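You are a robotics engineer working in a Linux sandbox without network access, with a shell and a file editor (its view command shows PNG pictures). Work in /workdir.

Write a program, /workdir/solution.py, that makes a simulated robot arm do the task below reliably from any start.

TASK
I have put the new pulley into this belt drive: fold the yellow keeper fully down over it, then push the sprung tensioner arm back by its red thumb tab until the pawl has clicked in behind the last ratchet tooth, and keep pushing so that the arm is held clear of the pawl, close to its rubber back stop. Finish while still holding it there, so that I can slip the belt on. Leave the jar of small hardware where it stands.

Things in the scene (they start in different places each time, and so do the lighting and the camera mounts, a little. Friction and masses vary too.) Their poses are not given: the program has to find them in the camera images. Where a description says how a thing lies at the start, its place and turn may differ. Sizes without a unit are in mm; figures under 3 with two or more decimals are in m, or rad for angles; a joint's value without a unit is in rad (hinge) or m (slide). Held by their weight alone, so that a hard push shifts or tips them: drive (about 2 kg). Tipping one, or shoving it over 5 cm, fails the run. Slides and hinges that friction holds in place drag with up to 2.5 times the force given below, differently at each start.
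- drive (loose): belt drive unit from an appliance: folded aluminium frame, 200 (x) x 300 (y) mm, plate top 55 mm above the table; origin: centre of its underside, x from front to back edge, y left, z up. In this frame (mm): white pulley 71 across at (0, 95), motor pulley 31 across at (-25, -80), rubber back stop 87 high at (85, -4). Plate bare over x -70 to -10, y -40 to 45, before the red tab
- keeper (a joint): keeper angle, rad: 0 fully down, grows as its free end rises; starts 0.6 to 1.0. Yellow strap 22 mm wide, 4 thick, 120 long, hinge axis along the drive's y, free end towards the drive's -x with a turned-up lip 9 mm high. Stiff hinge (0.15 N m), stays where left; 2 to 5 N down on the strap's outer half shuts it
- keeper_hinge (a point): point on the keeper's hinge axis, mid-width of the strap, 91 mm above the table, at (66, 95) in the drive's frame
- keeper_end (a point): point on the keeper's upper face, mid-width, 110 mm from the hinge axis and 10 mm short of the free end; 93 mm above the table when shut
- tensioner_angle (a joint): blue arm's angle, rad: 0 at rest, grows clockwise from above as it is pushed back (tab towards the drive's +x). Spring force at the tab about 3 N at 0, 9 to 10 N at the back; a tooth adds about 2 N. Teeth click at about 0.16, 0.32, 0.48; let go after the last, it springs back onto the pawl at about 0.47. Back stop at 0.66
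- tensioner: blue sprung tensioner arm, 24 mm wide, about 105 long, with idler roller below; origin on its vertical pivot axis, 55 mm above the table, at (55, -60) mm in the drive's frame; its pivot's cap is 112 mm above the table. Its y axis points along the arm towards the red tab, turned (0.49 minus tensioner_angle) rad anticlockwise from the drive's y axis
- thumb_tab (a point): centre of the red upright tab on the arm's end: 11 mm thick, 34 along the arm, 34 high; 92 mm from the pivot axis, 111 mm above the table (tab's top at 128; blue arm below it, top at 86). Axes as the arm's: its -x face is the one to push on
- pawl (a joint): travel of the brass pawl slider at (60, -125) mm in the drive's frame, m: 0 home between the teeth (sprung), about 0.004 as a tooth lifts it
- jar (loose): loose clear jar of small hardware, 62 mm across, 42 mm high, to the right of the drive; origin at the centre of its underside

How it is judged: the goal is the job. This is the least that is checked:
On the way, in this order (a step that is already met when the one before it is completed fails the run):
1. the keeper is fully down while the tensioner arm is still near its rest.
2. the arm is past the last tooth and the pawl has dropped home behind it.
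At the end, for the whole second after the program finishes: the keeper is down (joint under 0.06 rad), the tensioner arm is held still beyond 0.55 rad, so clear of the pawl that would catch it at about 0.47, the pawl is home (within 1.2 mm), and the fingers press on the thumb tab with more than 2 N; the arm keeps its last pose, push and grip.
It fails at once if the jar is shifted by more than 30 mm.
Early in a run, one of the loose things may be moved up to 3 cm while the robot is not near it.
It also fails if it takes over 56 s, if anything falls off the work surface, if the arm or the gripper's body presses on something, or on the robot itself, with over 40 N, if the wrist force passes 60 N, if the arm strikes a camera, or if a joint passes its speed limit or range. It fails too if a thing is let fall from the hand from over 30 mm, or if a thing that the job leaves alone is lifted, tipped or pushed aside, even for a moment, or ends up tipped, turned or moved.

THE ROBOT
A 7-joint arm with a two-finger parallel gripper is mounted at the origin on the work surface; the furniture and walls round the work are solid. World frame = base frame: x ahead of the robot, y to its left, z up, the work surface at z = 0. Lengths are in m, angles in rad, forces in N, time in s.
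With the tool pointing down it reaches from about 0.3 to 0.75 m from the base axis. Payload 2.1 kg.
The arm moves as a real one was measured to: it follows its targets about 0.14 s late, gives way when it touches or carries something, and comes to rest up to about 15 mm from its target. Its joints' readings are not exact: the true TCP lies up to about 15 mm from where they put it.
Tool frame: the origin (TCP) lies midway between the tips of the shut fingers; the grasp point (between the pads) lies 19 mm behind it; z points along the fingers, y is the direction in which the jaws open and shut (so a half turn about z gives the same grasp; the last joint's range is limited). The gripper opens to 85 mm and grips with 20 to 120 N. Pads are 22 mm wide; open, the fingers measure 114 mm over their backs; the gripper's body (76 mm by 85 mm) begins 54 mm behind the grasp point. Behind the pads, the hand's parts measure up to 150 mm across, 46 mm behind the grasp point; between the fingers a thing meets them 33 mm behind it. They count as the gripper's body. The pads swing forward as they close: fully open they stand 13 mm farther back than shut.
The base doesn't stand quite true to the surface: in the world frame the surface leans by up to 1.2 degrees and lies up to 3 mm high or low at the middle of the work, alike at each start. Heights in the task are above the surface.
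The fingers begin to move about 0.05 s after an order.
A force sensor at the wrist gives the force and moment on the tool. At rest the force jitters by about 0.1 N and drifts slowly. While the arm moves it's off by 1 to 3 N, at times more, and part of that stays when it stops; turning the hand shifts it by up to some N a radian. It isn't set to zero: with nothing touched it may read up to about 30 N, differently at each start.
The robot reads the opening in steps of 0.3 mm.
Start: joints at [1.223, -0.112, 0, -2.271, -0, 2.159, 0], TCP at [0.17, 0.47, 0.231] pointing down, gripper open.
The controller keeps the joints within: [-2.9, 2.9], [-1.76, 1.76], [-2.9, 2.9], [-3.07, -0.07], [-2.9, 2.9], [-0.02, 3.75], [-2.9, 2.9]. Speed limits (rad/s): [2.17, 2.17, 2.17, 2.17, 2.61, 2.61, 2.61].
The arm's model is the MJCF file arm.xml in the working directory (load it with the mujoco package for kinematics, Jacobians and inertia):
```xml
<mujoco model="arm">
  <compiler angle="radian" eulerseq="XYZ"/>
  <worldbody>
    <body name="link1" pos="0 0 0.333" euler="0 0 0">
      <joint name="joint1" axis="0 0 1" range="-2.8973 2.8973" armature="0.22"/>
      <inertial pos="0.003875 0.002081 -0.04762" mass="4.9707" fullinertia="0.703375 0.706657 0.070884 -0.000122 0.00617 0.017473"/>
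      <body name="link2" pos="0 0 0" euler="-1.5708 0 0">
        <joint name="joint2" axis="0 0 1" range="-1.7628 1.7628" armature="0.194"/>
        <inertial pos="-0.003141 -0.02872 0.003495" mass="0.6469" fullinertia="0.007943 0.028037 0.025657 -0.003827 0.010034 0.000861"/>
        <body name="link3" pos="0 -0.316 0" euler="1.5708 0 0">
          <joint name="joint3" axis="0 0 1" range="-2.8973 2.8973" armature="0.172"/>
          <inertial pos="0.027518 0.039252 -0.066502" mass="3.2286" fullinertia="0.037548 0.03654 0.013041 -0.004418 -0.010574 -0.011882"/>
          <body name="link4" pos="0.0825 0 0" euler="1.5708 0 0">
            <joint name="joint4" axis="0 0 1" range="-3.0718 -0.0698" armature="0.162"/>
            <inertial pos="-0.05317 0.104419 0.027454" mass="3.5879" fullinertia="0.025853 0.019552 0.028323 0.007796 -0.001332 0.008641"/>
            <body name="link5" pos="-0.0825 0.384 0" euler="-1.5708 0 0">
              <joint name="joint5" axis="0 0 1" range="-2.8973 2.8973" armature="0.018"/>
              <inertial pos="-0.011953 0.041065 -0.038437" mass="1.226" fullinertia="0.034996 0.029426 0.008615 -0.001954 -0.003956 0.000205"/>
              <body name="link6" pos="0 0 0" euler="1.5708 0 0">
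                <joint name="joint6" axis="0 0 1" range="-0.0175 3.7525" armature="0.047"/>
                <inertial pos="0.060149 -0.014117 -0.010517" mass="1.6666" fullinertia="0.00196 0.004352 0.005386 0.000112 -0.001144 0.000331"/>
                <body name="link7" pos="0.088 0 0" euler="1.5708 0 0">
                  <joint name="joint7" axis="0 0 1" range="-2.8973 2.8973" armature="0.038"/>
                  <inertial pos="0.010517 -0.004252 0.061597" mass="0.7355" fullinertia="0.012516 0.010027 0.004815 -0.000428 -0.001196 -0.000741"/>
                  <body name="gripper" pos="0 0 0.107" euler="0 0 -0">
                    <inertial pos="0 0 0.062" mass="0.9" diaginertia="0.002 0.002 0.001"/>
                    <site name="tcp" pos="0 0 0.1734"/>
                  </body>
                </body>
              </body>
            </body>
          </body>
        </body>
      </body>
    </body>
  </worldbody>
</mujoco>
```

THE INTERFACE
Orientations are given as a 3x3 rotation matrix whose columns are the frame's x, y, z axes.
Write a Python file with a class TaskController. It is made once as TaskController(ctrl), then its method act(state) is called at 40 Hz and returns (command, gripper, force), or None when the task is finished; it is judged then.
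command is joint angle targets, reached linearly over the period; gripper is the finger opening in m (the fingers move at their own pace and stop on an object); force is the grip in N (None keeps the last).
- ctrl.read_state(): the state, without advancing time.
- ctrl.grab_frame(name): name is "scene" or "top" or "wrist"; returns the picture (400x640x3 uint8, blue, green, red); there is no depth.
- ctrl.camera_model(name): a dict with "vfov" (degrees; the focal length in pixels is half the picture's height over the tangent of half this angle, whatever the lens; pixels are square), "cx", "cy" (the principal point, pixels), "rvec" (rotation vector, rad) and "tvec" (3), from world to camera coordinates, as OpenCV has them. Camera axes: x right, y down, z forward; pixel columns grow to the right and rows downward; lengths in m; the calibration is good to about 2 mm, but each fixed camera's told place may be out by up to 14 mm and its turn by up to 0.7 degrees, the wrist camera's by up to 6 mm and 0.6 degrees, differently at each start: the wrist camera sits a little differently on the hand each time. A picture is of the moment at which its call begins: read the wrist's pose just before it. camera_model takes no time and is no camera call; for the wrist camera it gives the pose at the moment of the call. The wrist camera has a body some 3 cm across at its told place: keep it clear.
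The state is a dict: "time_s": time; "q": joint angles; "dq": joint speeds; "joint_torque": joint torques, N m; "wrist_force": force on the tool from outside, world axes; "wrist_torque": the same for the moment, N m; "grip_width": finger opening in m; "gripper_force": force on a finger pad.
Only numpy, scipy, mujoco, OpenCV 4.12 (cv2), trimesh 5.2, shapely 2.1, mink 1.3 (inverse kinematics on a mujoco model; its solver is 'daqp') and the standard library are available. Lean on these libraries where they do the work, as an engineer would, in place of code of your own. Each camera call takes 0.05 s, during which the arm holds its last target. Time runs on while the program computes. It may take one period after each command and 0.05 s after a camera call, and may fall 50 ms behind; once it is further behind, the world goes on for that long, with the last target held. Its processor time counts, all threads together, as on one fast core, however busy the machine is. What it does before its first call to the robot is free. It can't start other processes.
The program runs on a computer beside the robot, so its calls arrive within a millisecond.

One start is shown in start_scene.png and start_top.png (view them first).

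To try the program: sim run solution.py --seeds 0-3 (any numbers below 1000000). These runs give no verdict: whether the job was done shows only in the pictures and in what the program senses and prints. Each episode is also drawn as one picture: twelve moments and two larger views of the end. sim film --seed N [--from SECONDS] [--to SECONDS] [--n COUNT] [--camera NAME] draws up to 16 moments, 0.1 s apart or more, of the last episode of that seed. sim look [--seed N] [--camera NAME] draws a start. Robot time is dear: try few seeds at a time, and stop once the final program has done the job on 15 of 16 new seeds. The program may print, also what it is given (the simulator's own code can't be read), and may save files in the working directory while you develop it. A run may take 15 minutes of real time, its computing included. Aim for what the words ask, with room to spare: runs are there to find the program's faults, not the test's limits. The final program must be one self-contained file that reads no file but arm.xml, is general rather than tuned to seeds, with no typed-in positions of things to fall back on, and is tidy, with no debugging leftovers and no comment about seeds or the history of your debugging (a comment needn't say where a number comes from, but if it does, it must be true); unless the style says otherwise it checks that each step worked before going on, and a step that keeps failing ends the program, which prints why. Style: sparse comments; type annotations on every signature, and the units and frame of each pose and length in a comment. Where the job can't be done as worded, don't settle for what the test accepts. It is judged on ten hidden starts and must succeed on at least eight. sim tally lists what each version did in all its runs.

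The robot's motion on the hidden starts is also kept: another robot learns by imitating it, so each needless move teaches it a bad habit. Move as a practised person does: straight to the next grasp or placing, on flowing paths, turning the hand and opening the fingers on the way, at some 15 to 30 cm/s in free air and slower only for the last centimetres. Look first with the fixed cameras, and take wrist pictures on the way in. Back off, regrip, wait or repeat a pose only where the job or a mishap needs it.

```bash
cd /workdir; ls -la; sim --help; cat arm.xml | head -5; nproc
```

View /workdir/start_scene.png

View /workdir/start_top.png

```text
total 628
drwxr-xr-x  3 agent agent   4096 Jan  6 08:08 .
drwxr-xr-x 23 root  root    4096 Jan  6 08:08 ..
-rw-r--r--  1 agent agent   2529 Jan  1  1970 arm.xml
drwxr-xr-x  2 agent agent   4096 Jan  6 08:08 pics
-rw-r--r--  1 agent agent 344551 Jan  1  1970 start_scene.png
-rw-r--r--  1 agent agent 274453 Jan  1  1970 start_top.png
usage: sim [-h] {run,look,film,tally} ...

positional arguments:
  {run,look,film,tally}

options:
  -h, --help            show this help message and exit
<mujoco model="arm">
  <compiler angle="radian" eulerseq="XYZ"/>
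  <worldbody>
    <body name="link1" pos="0 0 0.333" euler="0 0 0">
      <joint name="joint1" axis="0 0 1" range="-2.8973 2.8973" armature="0.22"/>
4
```

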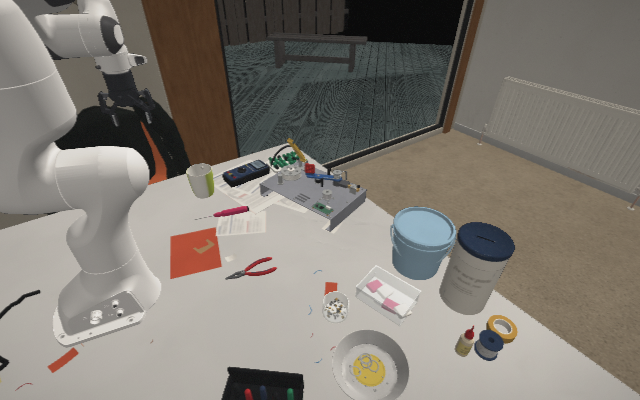

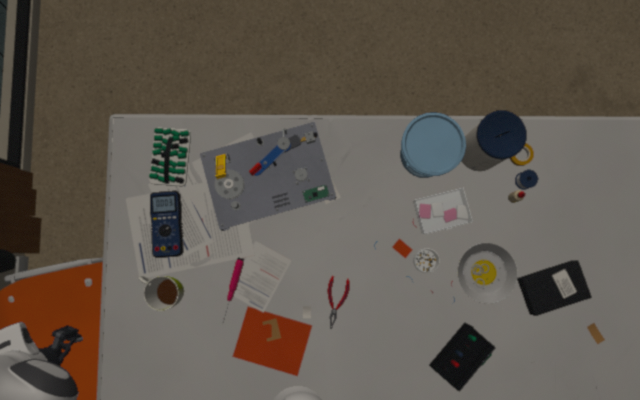

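```bash
cd /workdir; sim run --help; sim look --help; sim film --help; ls pics; for s in 0 1 2 3 4 5; do sim look --seed $s --camera top; done; sim look --seed 0 --camera wrist; ls pics
```

```text
usage: sim run [-h] [--seeds SEEDS] [--film] program

positional arguments:
  program

options:
  -h, --help     show this help message and exit
  --seeds SEEDS
  --film
usage: sim look [-h] [--seed SEED] [--camera CAMERA]

options:
  -h, --help       show this help message and exit
  --seed SEED
  --camera CAMERA
usage: sim film [-h] [--seed SEED] [--from START] [--to STOP] [--n N]
                [--camera CAMERA]

options:
  -h, --help       show this help message and exit
  --seed SEED
  --from START
  --to STOP
  --n N
  --camera CAMERA
picture: /workdir/pics/look_1.png
picture: /workdir/pics/look_2.png
picture: /workdir/pics/look_3.png
picture: /workdir/pics/look_4.png
picture: /workdir/pics/look_5.png
picture: /workdir/pics/look_6.png
picture: /workdir/pics/look_7.png
look_1.png
look_2.png
look_3.png
look_4.png
look_5.png
look_6.png
look_7.png
```

```bash
cd /workdir; python -c "
import cv2,numpy as np
I=[cv2.imread(f'pics/look_{i}.png') for i in range(1,8)]
print([i.shape for i in I])
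cv2.imwrite('m.png',np.vstack([np.hstack(I[i:i+2]) for i in (0,2,4)]))
"
```

View /workdir/m.png

View /workdir/pics/look_7.png

```text
[(400, 640, 3), (400, 640, 3), (400, 640, 3), (400, 640, 3), (400, 640, 3), (400, 640, 3), (400, 640, 3)]
```

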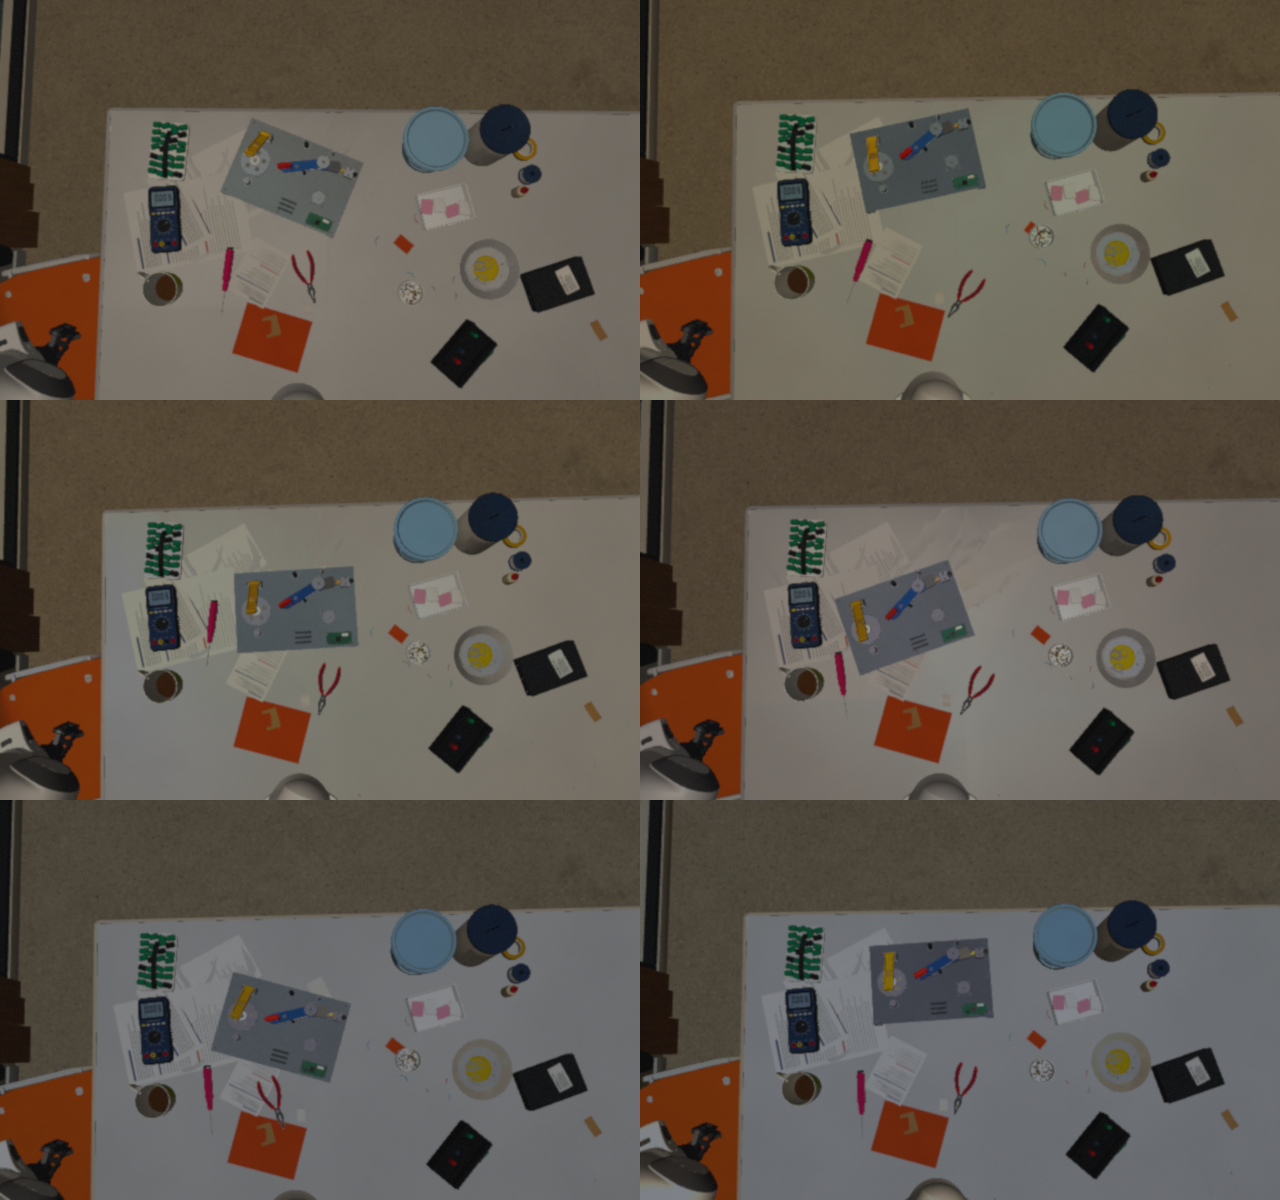

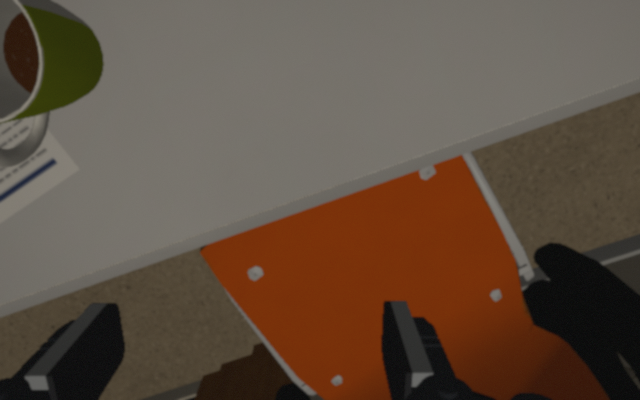

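```bash
cd /workdir; mkdir -p d; cat > probe.py <<'E'
import numpy as np, cv2, mujoco, pickle, os
class TaskController:
    def __init__(s, ctrl):
        s.c=ctrl; st=ctrl.read_state(); s.q=np.array(st['q']); print(st)
        m=mujoco.MjModel.from_xml_path('arm.xml'); d=mujoco.MjData(m); d.qpos[:]=s.q; mujoco.mj_kinematics(m,d)
        p=d.site_xpos[0]; R=d.site_xmat[0].reshape(3,3); print(p,R)
        s.o={}
        for n in ('scene','top','wrist'):
            cm=ctrl.camera_model(n); Rc=cv2.Rodrigues(np.array(cm['rvec']))[0]; C=-Rc.T@np.array(cm['tvec'])
            print(n,cm,C,Rc.T); s.o[n]=(cm,ctrl.grab_frame(n))
        print('in tool',R.T@(C-p),R.T@Rc.T)
    def act(s,st):
        if st['time_s']>1.5:
            s.o['w2']=s.c.grab_frame('wrist'); cv2.imwrite('d/shut.png',s.o['w2']);pickle.dump(s.o,open('d/p0.pkl','wb')); return None
        print(round(st['time_s'],3),st['grip_width'],np.round(st['wrist_force'],2))
        return s.q,0.0,40
E
sim run probe.py --seeds 0
```

```text
seed 0: ran (2.88 s)
  peaks (forces smoothed over 0.04 s; joint_speed as a share of its limit): {'wrist_N': 0.1, 'joint_speed': 0.0}
  printed:
    {'time_s': 0.0, 'q': array([ 1.22299550e+00, -1.11068139e-01, -9.45277618e-04, -2.27017540e+00,
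           -1.70266499e-07,  2.15913757e+00,  8.57083559e-06]), 'dq': array([-6.02132873e-04, -1.88652572e-04, -4.81751036e-04,  4.81361340e-05,
            3.46038320e-04,  8.90763731e-04,  1.58627837e-04]), 'joint_torque': array([ 7.57038458e-02, -2.65746207e+01,  4.66529661e-02,  2.21698105e+01,
            5.63831693e-01,  2.39190847e+00, -2.53453182e-02]), 'wrist_force': array([  3.72316681,   6.9770997 , -11.6752341 ]), 'wrist_torque': array([ 0.17609608, -0.22282151, -0.08008836]), 'gripper_force': 0.0, 'grip_width': 0.085428}
    [0.17091168 0.47009523 0.23132649] [[ 3.41721395e-01  9.39801298e-01 -9.48548233e-05]
     [ 9.39801302e-01 -3.41721389e-01  6.66904590e-05]
     [ 3.02618579e-05 -1.11934243e-04 -9.99999993e-01]]
    scene {'vfov': 62.13616001145494, 'cx': 318.71715860239135, 'cy': 198.55084976308055, 'rvec': array([ 2.09995724, -0.71298702,  0.31252008]), 'tvec': array([-0.43333397,  0.24253536,  0.80869301])} [ 0.06584615 -0.68313962  0.6554164 ] [[ 0.80426336 -0.37411117  0.46173723]
     [-0.5930698  -0.45586252  0.66366978]
     [-0.03779758 -0.8076077  -0.58850756]]
    top {'vfov': 38.75262749159095, 'cx': 322.40391515776815, 'cy': 203.60459591606525, 'rvec': array([ 2.16287626, -2.17070884,  0.08842791]), 'tvec': array([-0.05587933,  0.51746156,  1.39709503])} [ 0.38308063 -0.0759139   1.43883626] [[-0.00299397 -0.99552888  0.09441018]
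     [-0.99990942  0.00421922  0.01278106]
     [-0.01312225 -0.09436336 -0.99545134]]
    wrist {'vfov': 48.19257576501169, 'cx': 318.72990170941466, 'cy': 204.29051948102563, 'rvec': array([-0.52837605, -3.0022828 , -0.48464475]), 'tvec': array([-0.02344737, -0.51609769,  0.22334004])} [0.12132972 0.4023858  0.37436899] [[-9.39934587e-01  3.24128047e-01  1.07069987e-01]
     [ 3.41354429e-01  8.92173074e-01  2.95811358e-01]
     [ 3.55798097e-04  3.14592140e-01 -9.49226874e-01]]
    in tool [-0.08057229 -0.02347543 -0.14304231] [[-3.90410374e-04  9.49236425e-01  3.14563279e-01]
     [-9.99999894e-01 -2.93877419e-04 -3.54304489e-04]
     [-2.43875682e-04 -3.14563384e-01  9.49236439e-01]]
    0.15 0.085428 [  3.73   7.02 -11.72]
    0.175 0.085428 [  3.74   7.02 -11.7 ]
    0.2 0.085428 [  3.54   7.   -11.76]
    0.225 0.083055 [  3.71   7.03 -11.92]
    0.25 0.080004 [  3.66   6.86 -11.85]
    0.275 0.076614 [  3.72   6.81 -11.73]
    0.3 0.073224 [  3.59   6.77 -11.66]
    0.325 0.069834 [  3.62   6.72 -11.71]
    0.35 0.066105 [  3.65   6.89 -11.56]
    0.375 0.062715 [  3.56   6.78 -11.58]
    0.4 0.058986 [  3.62   6.71 -11.66]
    0.425 0.055257 [  3.61   6.74 -11.59]
    0.45 0.051528 [  3.7    6.67 -11.69]
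    0.475 0.047799 [  3.65   6.63 -11.9 ]
    0.5 0.04407 [  3.63   6.68 -11.74]
    0.525 0.040002 [  3.6    6.67 -11.89]
    0.55 0.036273 [  3.58   6.63 -11.83]
    0.575 0.032205 [  3.59   6.76 -11.89]
    0.6 0.028137 [  3.59   6.62 -11.82]
    0.625 0.024069 [  3.56   6.7  -11.8 ]
    0.65 0.02034 [  3.6    6.72 -11.77]
    0.675 0.016272000000000002 [  3.6    6.74 -11.78]
    0.7 0.012204 [  3.54   6.7  -11.79]
    0.725 0.008475 [  3.62   6.67 -11.87]
    0.75 0.004746 [  3.65   6.74 -11.71]
    0.775 0.0010170000000000001 [  3.57   6.7  -11.81]
    0.8 0.000339 [  3.56   6.75 -11.71]
    0.825 0.0 [  3.58   6.72 -11.78]
    0.85 0.0 [  3.63   6.7  -11.81]
    0.875 0.0 [  3.65   6.78 -11.77]
    0.9 0.0 [  3.63   6.73 -11.71]
    0.925 0.0 [  3.65   6.72 -11.83]
    0.95 0.0 [  3.63   6.61 -11.73]
    0.975 0.0 [  3.68   6.75 -11.81]
    1.0 0.0 [  3.69   6.72 -11.85]
    1.025 0.0 [  3.82   6.78 -11.87]
    1.05 0.0 [  3.65   6.68 -11.83]
    1.075 0.0 [  3.62   6.72 -11.83]
    1.1 0.0 [  3.67   6.74 -11.8 ]
    1.125 0.0 [  3.65   6.72 -11.8 ]
    1.15 0.0 [  3.71   6.74 -11.83]
    1.175 0.0 [  3.71   6.65 -11.83]
    1.2 0.0 [  3.74   6.79 -11.84]
    1.225 0.0 [  3.74   6.71 -11.73]
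    1.25 0.0 [  3.68   6.72 -11.8 ]
    1.275 0.0 [  3.73   6.7  -11.77]
    1.3 0.0 [  3.71   6.7  -11.77]
    1.325 0.0 [  3.69   6.68 -11.73]
    1.35 0.0 [  3.74   6.64 -11.75]
    1.375 0.0 [  3.75   6.71 -11.77]
    1.4 0.0 [  3.72   6.74 -11.81]
    1.425 0.0 [  3.71   6.81 -11.8 ]
    1.45 0.0 [  3.69   6.75 -11.75]
    1.475 0.0 [  3.68   6.72 -11.84]
    1.5 0.0 [  3.67   6.74 -11.8 ]
seed 0 drawn, picture: /workdir/pics/film_1_0.png
1 run
```

```bash
cd /workdir; python -c "
import cv2,numpy as np
I=[cv2.imread(f'pics/look_{i}.png') for i in range(1,7)]
C=[(290,175),(278,160),(295,208),(265,218),(282,228),(292,180)]
T=[cv2.resize(cv2.convertScaleAbs(i[c[1]-70:c[1]+70,c[0]-85:c[0]+85],alpha=1.6),None,fx=3,fy=3,interpolation=cv2.INTER_CUBIC) for i,c in zip(I,C)]
cv2.imwrite('m.png',np.vstack([np.hstack(T[:3]),np.hstack(T[3:])]))
"
```

View /workdir/m.png

View /workdir/d/shut.png

View /workdir/pics/film_1_0.png

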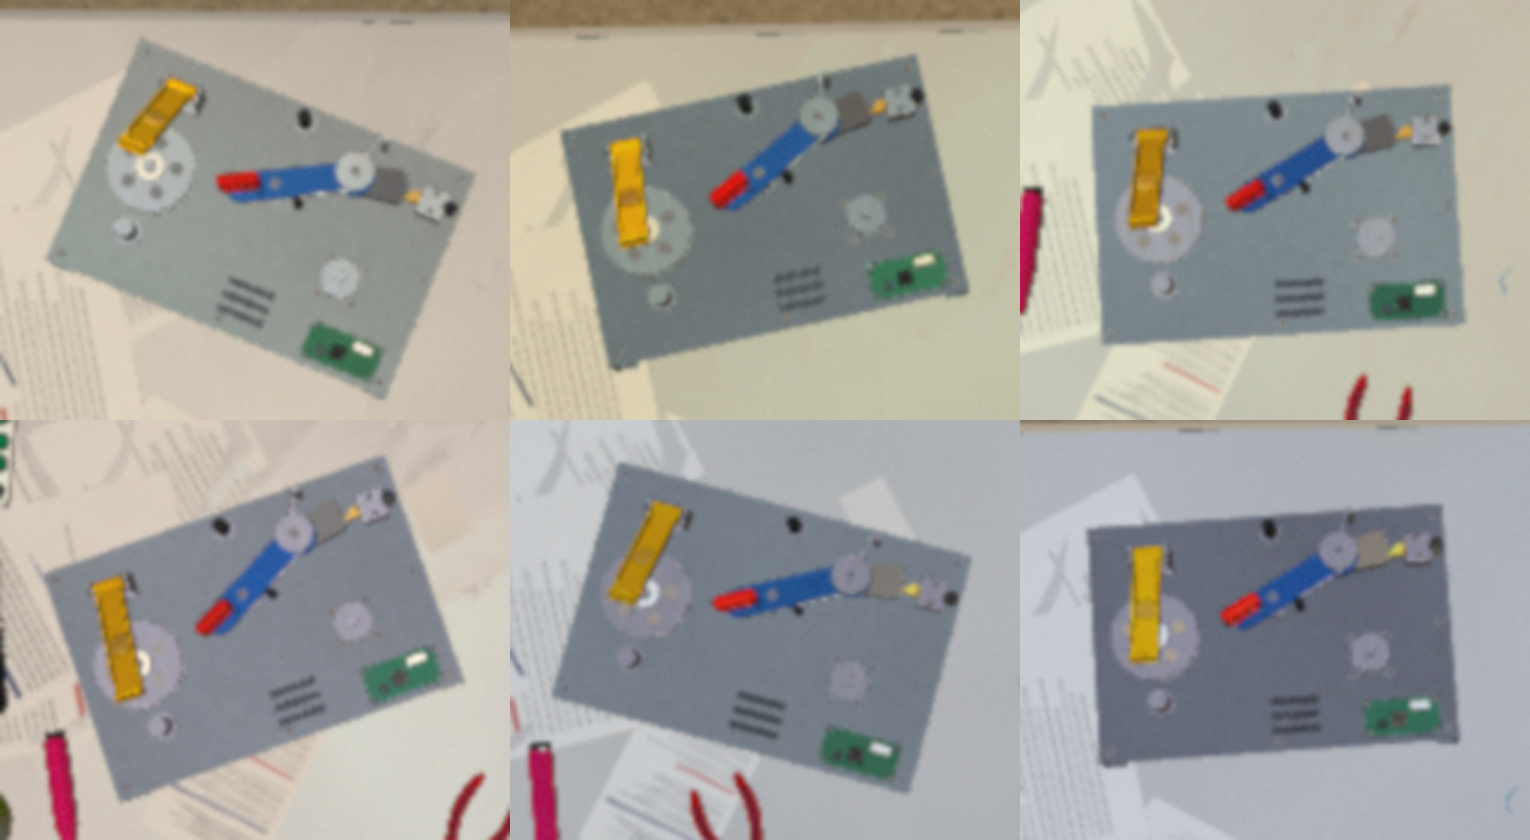

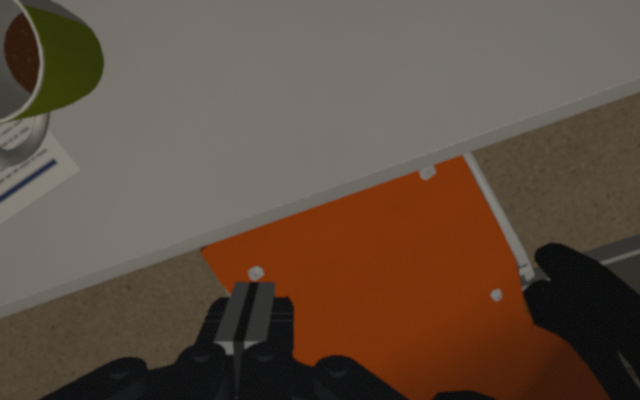

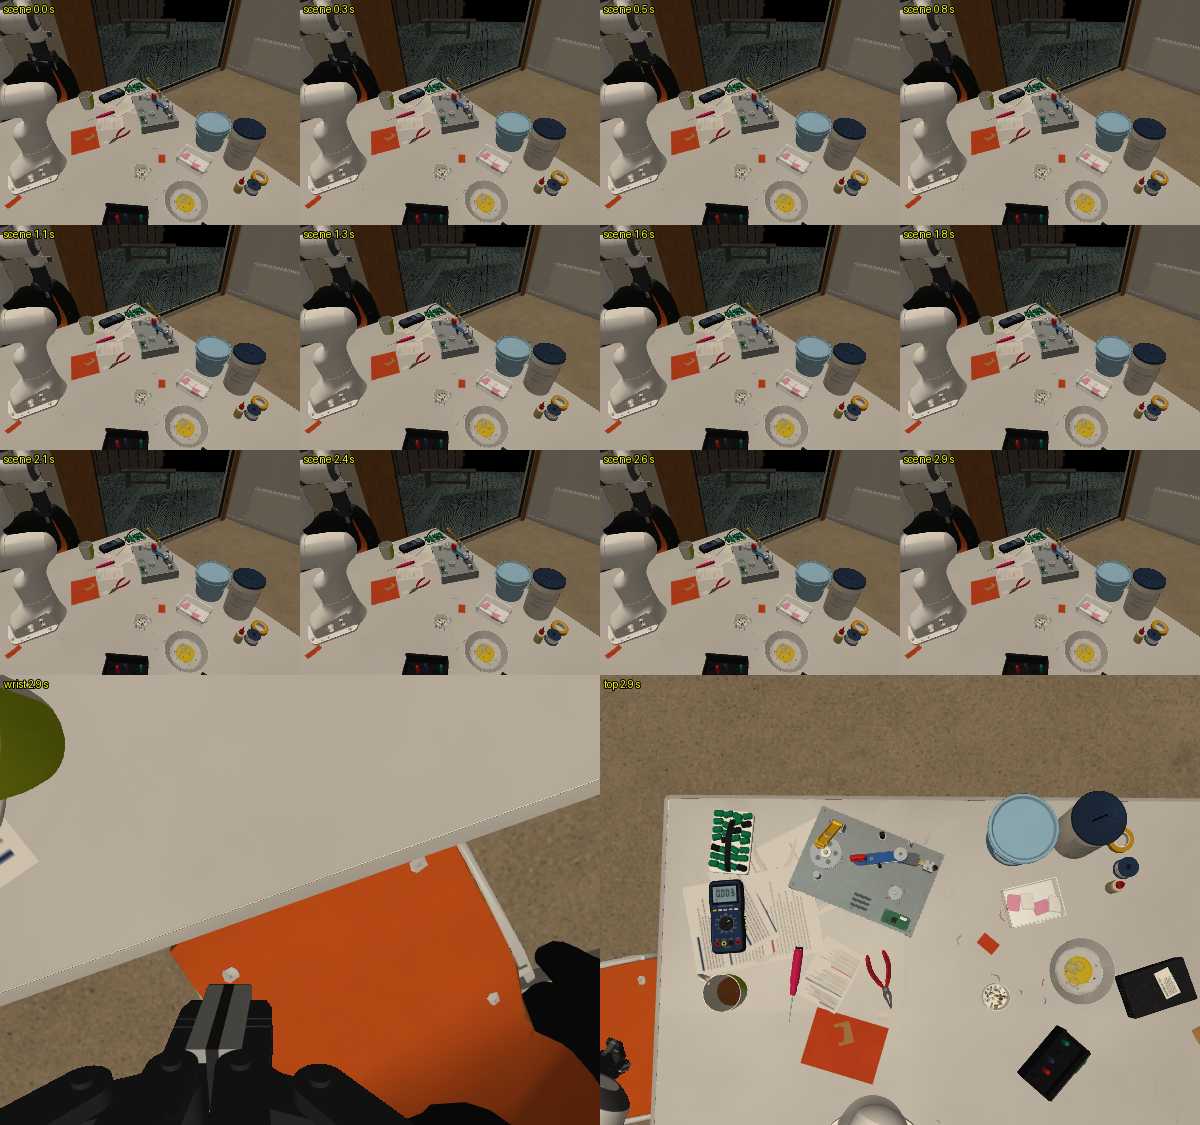

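```bash
cd /workdir; cat > base.py <<'E'
import numpy as np, cv2, mujoco
from scipy.spatial.transform import Rotation as Rot
def rz(a): return Rot.from_euler('z',a).as_matrix()
def down(y): return rz(y)@np.diag([1.,-1,-1])
class Cam:
    def __init__(s,cm):
        s.R=cv2.Rodrigues(np.array(cm['rvec']))[0]; s.t=np.array(cm['tvec']); s.f=200/np.tan(np.radians(cm['vfov'])/2); s.c=np.array([cm['cx'],cm['cy']])
    def proj(s,P):
        X=P@s.R.T+s.t; return s.f*X[...,:2]/X[...,2:]+s.c
    def back(s,uv,z):
        d=np.append((np.array(uv)-s.c)/s.f,1)@s.R; C=-s.R.T@s.t; return C+d*(z-C[2])/d[2]
def masks(img):
    h,s,v=cv2.split(cv2.cvtColor(img,cv2.COLOR_BGR2HSV))
    return dict(y=(h>14)&(h<33)&(s>150)&(v>45), r=((h<7)|(h>172))&(s>150)&(v>35), b=(h>100)&(h<120)&(s>130)&(v>35))
def coarse(img,cam):
    M=masks(img); B={}
    for k,z in (('y',.12),('r',.12),('b',.086)):
        n,l,st,c=cv2.connectedComponentsWithStats(M[k].astype(np.uint8))
        B[k]=[cam.back(c[i],z)[:2] for i in range(1,n) if 15<st[i,4]<700]
    mod=np.array([[.025,.095],[.0117,.0212],[.033,-.019]]); best=None
    for y in B['y']:
        for r in B['r']:
            for b in B['b']:
                P=np.array([y,r,b]); A=mod-mod.mean(0); Q=P-P.mean(0)
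                a=np.arctan2((A[:,0]*Q[:,1]-A[:,1]*Q[:,0]).sum(),(A*Q).sum()); R=rz(a)[:2,:2]
                e=np.linalg.norm(A@R.T-Q)
                if best is None or e<best[0]: best=(e,P.mean(0)-R@mod.mean(0),a)
    return best
class Kin:
    def __init__(s):
        s.m=mujoco.MjModel.from_xml_path('arm.xml'); s.d=mujoco.MjData(s.m)
    def fk(s,q):
        s.d.qpos[:]=q; mujoco.mj_kinematics(s.m,s.d); return s.d.site_xpos[0].copy(), s.d.site_xmat[0].reshape(3,3).copy()
    def ik(s,p,R,q):
        q=q.copy()
        for _ in range(4):
            a,B=s.fk(q); mujoco.mj_comPos(s.m,s.d); J=np.zeros((6,7)); mujoco.mj_jacSite(s.m,s.d,J[:3],J[3:],0)
            e=np.r_[p-a,Rot.from_matrix(R@B.T).as_rotvec()]; q+=J.T@np.linalg.solve(J@J.T+1e-5*np.eye(6),e)
        return q
E
cat base.py > probe.py; cat >> probe.py <<'E'
import pickle,time
class TaskController:
    def __init__(s,c): s.c=c; s.k=Kin(); s.g=s.run(); s.log=[]; s.fr=[]
    def snap(s,n='wrist'):
        st=s.c.read_state(); cm=s.c.camera_model(n); s.fr.append((n,st,cm,s.c.grab_frame(n))); return s.fr[-1]
    def go(s,p,y,T):
        p0,y0=s.p,s.y
        for i in range(1,int(T*40)+1):
            u=i/int(T*40); u=u*u*(3-2*u); s.p=p0+(p-p0)*u; s.y=y0+(y-y0)*u; s.q=s.k.ik(s.p,down(s.y),s.q); yield
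        for i in range(20): yield
    def run(s):
        s.q=np.array(s.st['q']); s.p,R=s.k.fk(s.q); s.y=np.arctan2(R[1,0],R[0,0])
        s.snap(); s.snap('scene'); f=s.snap('top'); e,o,a=coarse(f[3],Cam(f[2])); print(e,o,a); s.pose=(o,a)
        W=lambda x,y,z: np.r_[o,0]+rz(a)@np.array([x,y,z])
        yield from s.go(W(0.02,.12,.30),a,2); s.snap()
        for P in ((.03,.095,.24),(.04,.04,.27),(-.03,.0,.21),(.07,.0,.17)):
            yield from s.go(W(*P),a,.8); s.snap()
        s.snap('top')
        pickle.dump((s.pose,s.fr,s.log),open(f'd/p_{o[0]:.3f}.pkl','wb'))
    def act(s,st):
        s.st=st
        try: next(s.g)
        except StopIteration: return None
        s.log.append((st,s.q.copy()))
        return s.q,0.,40
E
sim run probe.py --seeds 0-3; ls d
```

```text
seed 0: ran (9.5 s, 0.05 s of it while the program computed)
  peaks (forces smoothed over 0.04 s; joint_speed as a share of its limit): {'wrist_N': 1.43, 'joint_speed': 0.42}
  printed:
    0.006054001464831261 [0.58249823 0.02096988] -0.48931039251770003
seed 1: ran (9.45 s)
  peaks (forces smoothed over 0.04 s; joint_speed as a share of its limit): {'wrist_N': 1.22, 'joint_speed': 0.31}
  printed:
    0.001796954503766362 [0.5791692  0.04167027] 0.18981308972126326
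seed 2: ran (9.65 s, 0.2 s of it while the program computed)
  peaks (forces smoothed over 0.04 s; joint_speed as a share of its limit): {'wrist_N': 1.2, 'joint_speed': 0.35}
  printed:
    0.0032951591785587227 [0.48949148 0.00145475] -0.01739444468680126
seed 3: ran (9.57 s, 0.12 s of it while the program computed)
  peaks (forces smoothed over 0.04 s; joint_speed as a share of its limit): {'wrist_N': 1.17, 'joint_speed': 0.34}
  printed:
    0.0024817506411893135 [0.45940322 0.06755501] 0.359679737813828
seed 0 drawn, picture: /workdir/pics/film_5_0.png
seed 1 drawn, picture: /workdir/pics/film_5_1.png
seed 2 drawn, picture: /workdir/pics/film_5_2.png
seed 3 drawn, picture: /workdir/pics/film_5_3.png
4 run
p0.pkl
p_0.459.pkl
p_0.489.pkl
p_0.579.pkl
p_0.582.pkl
shut.png
```

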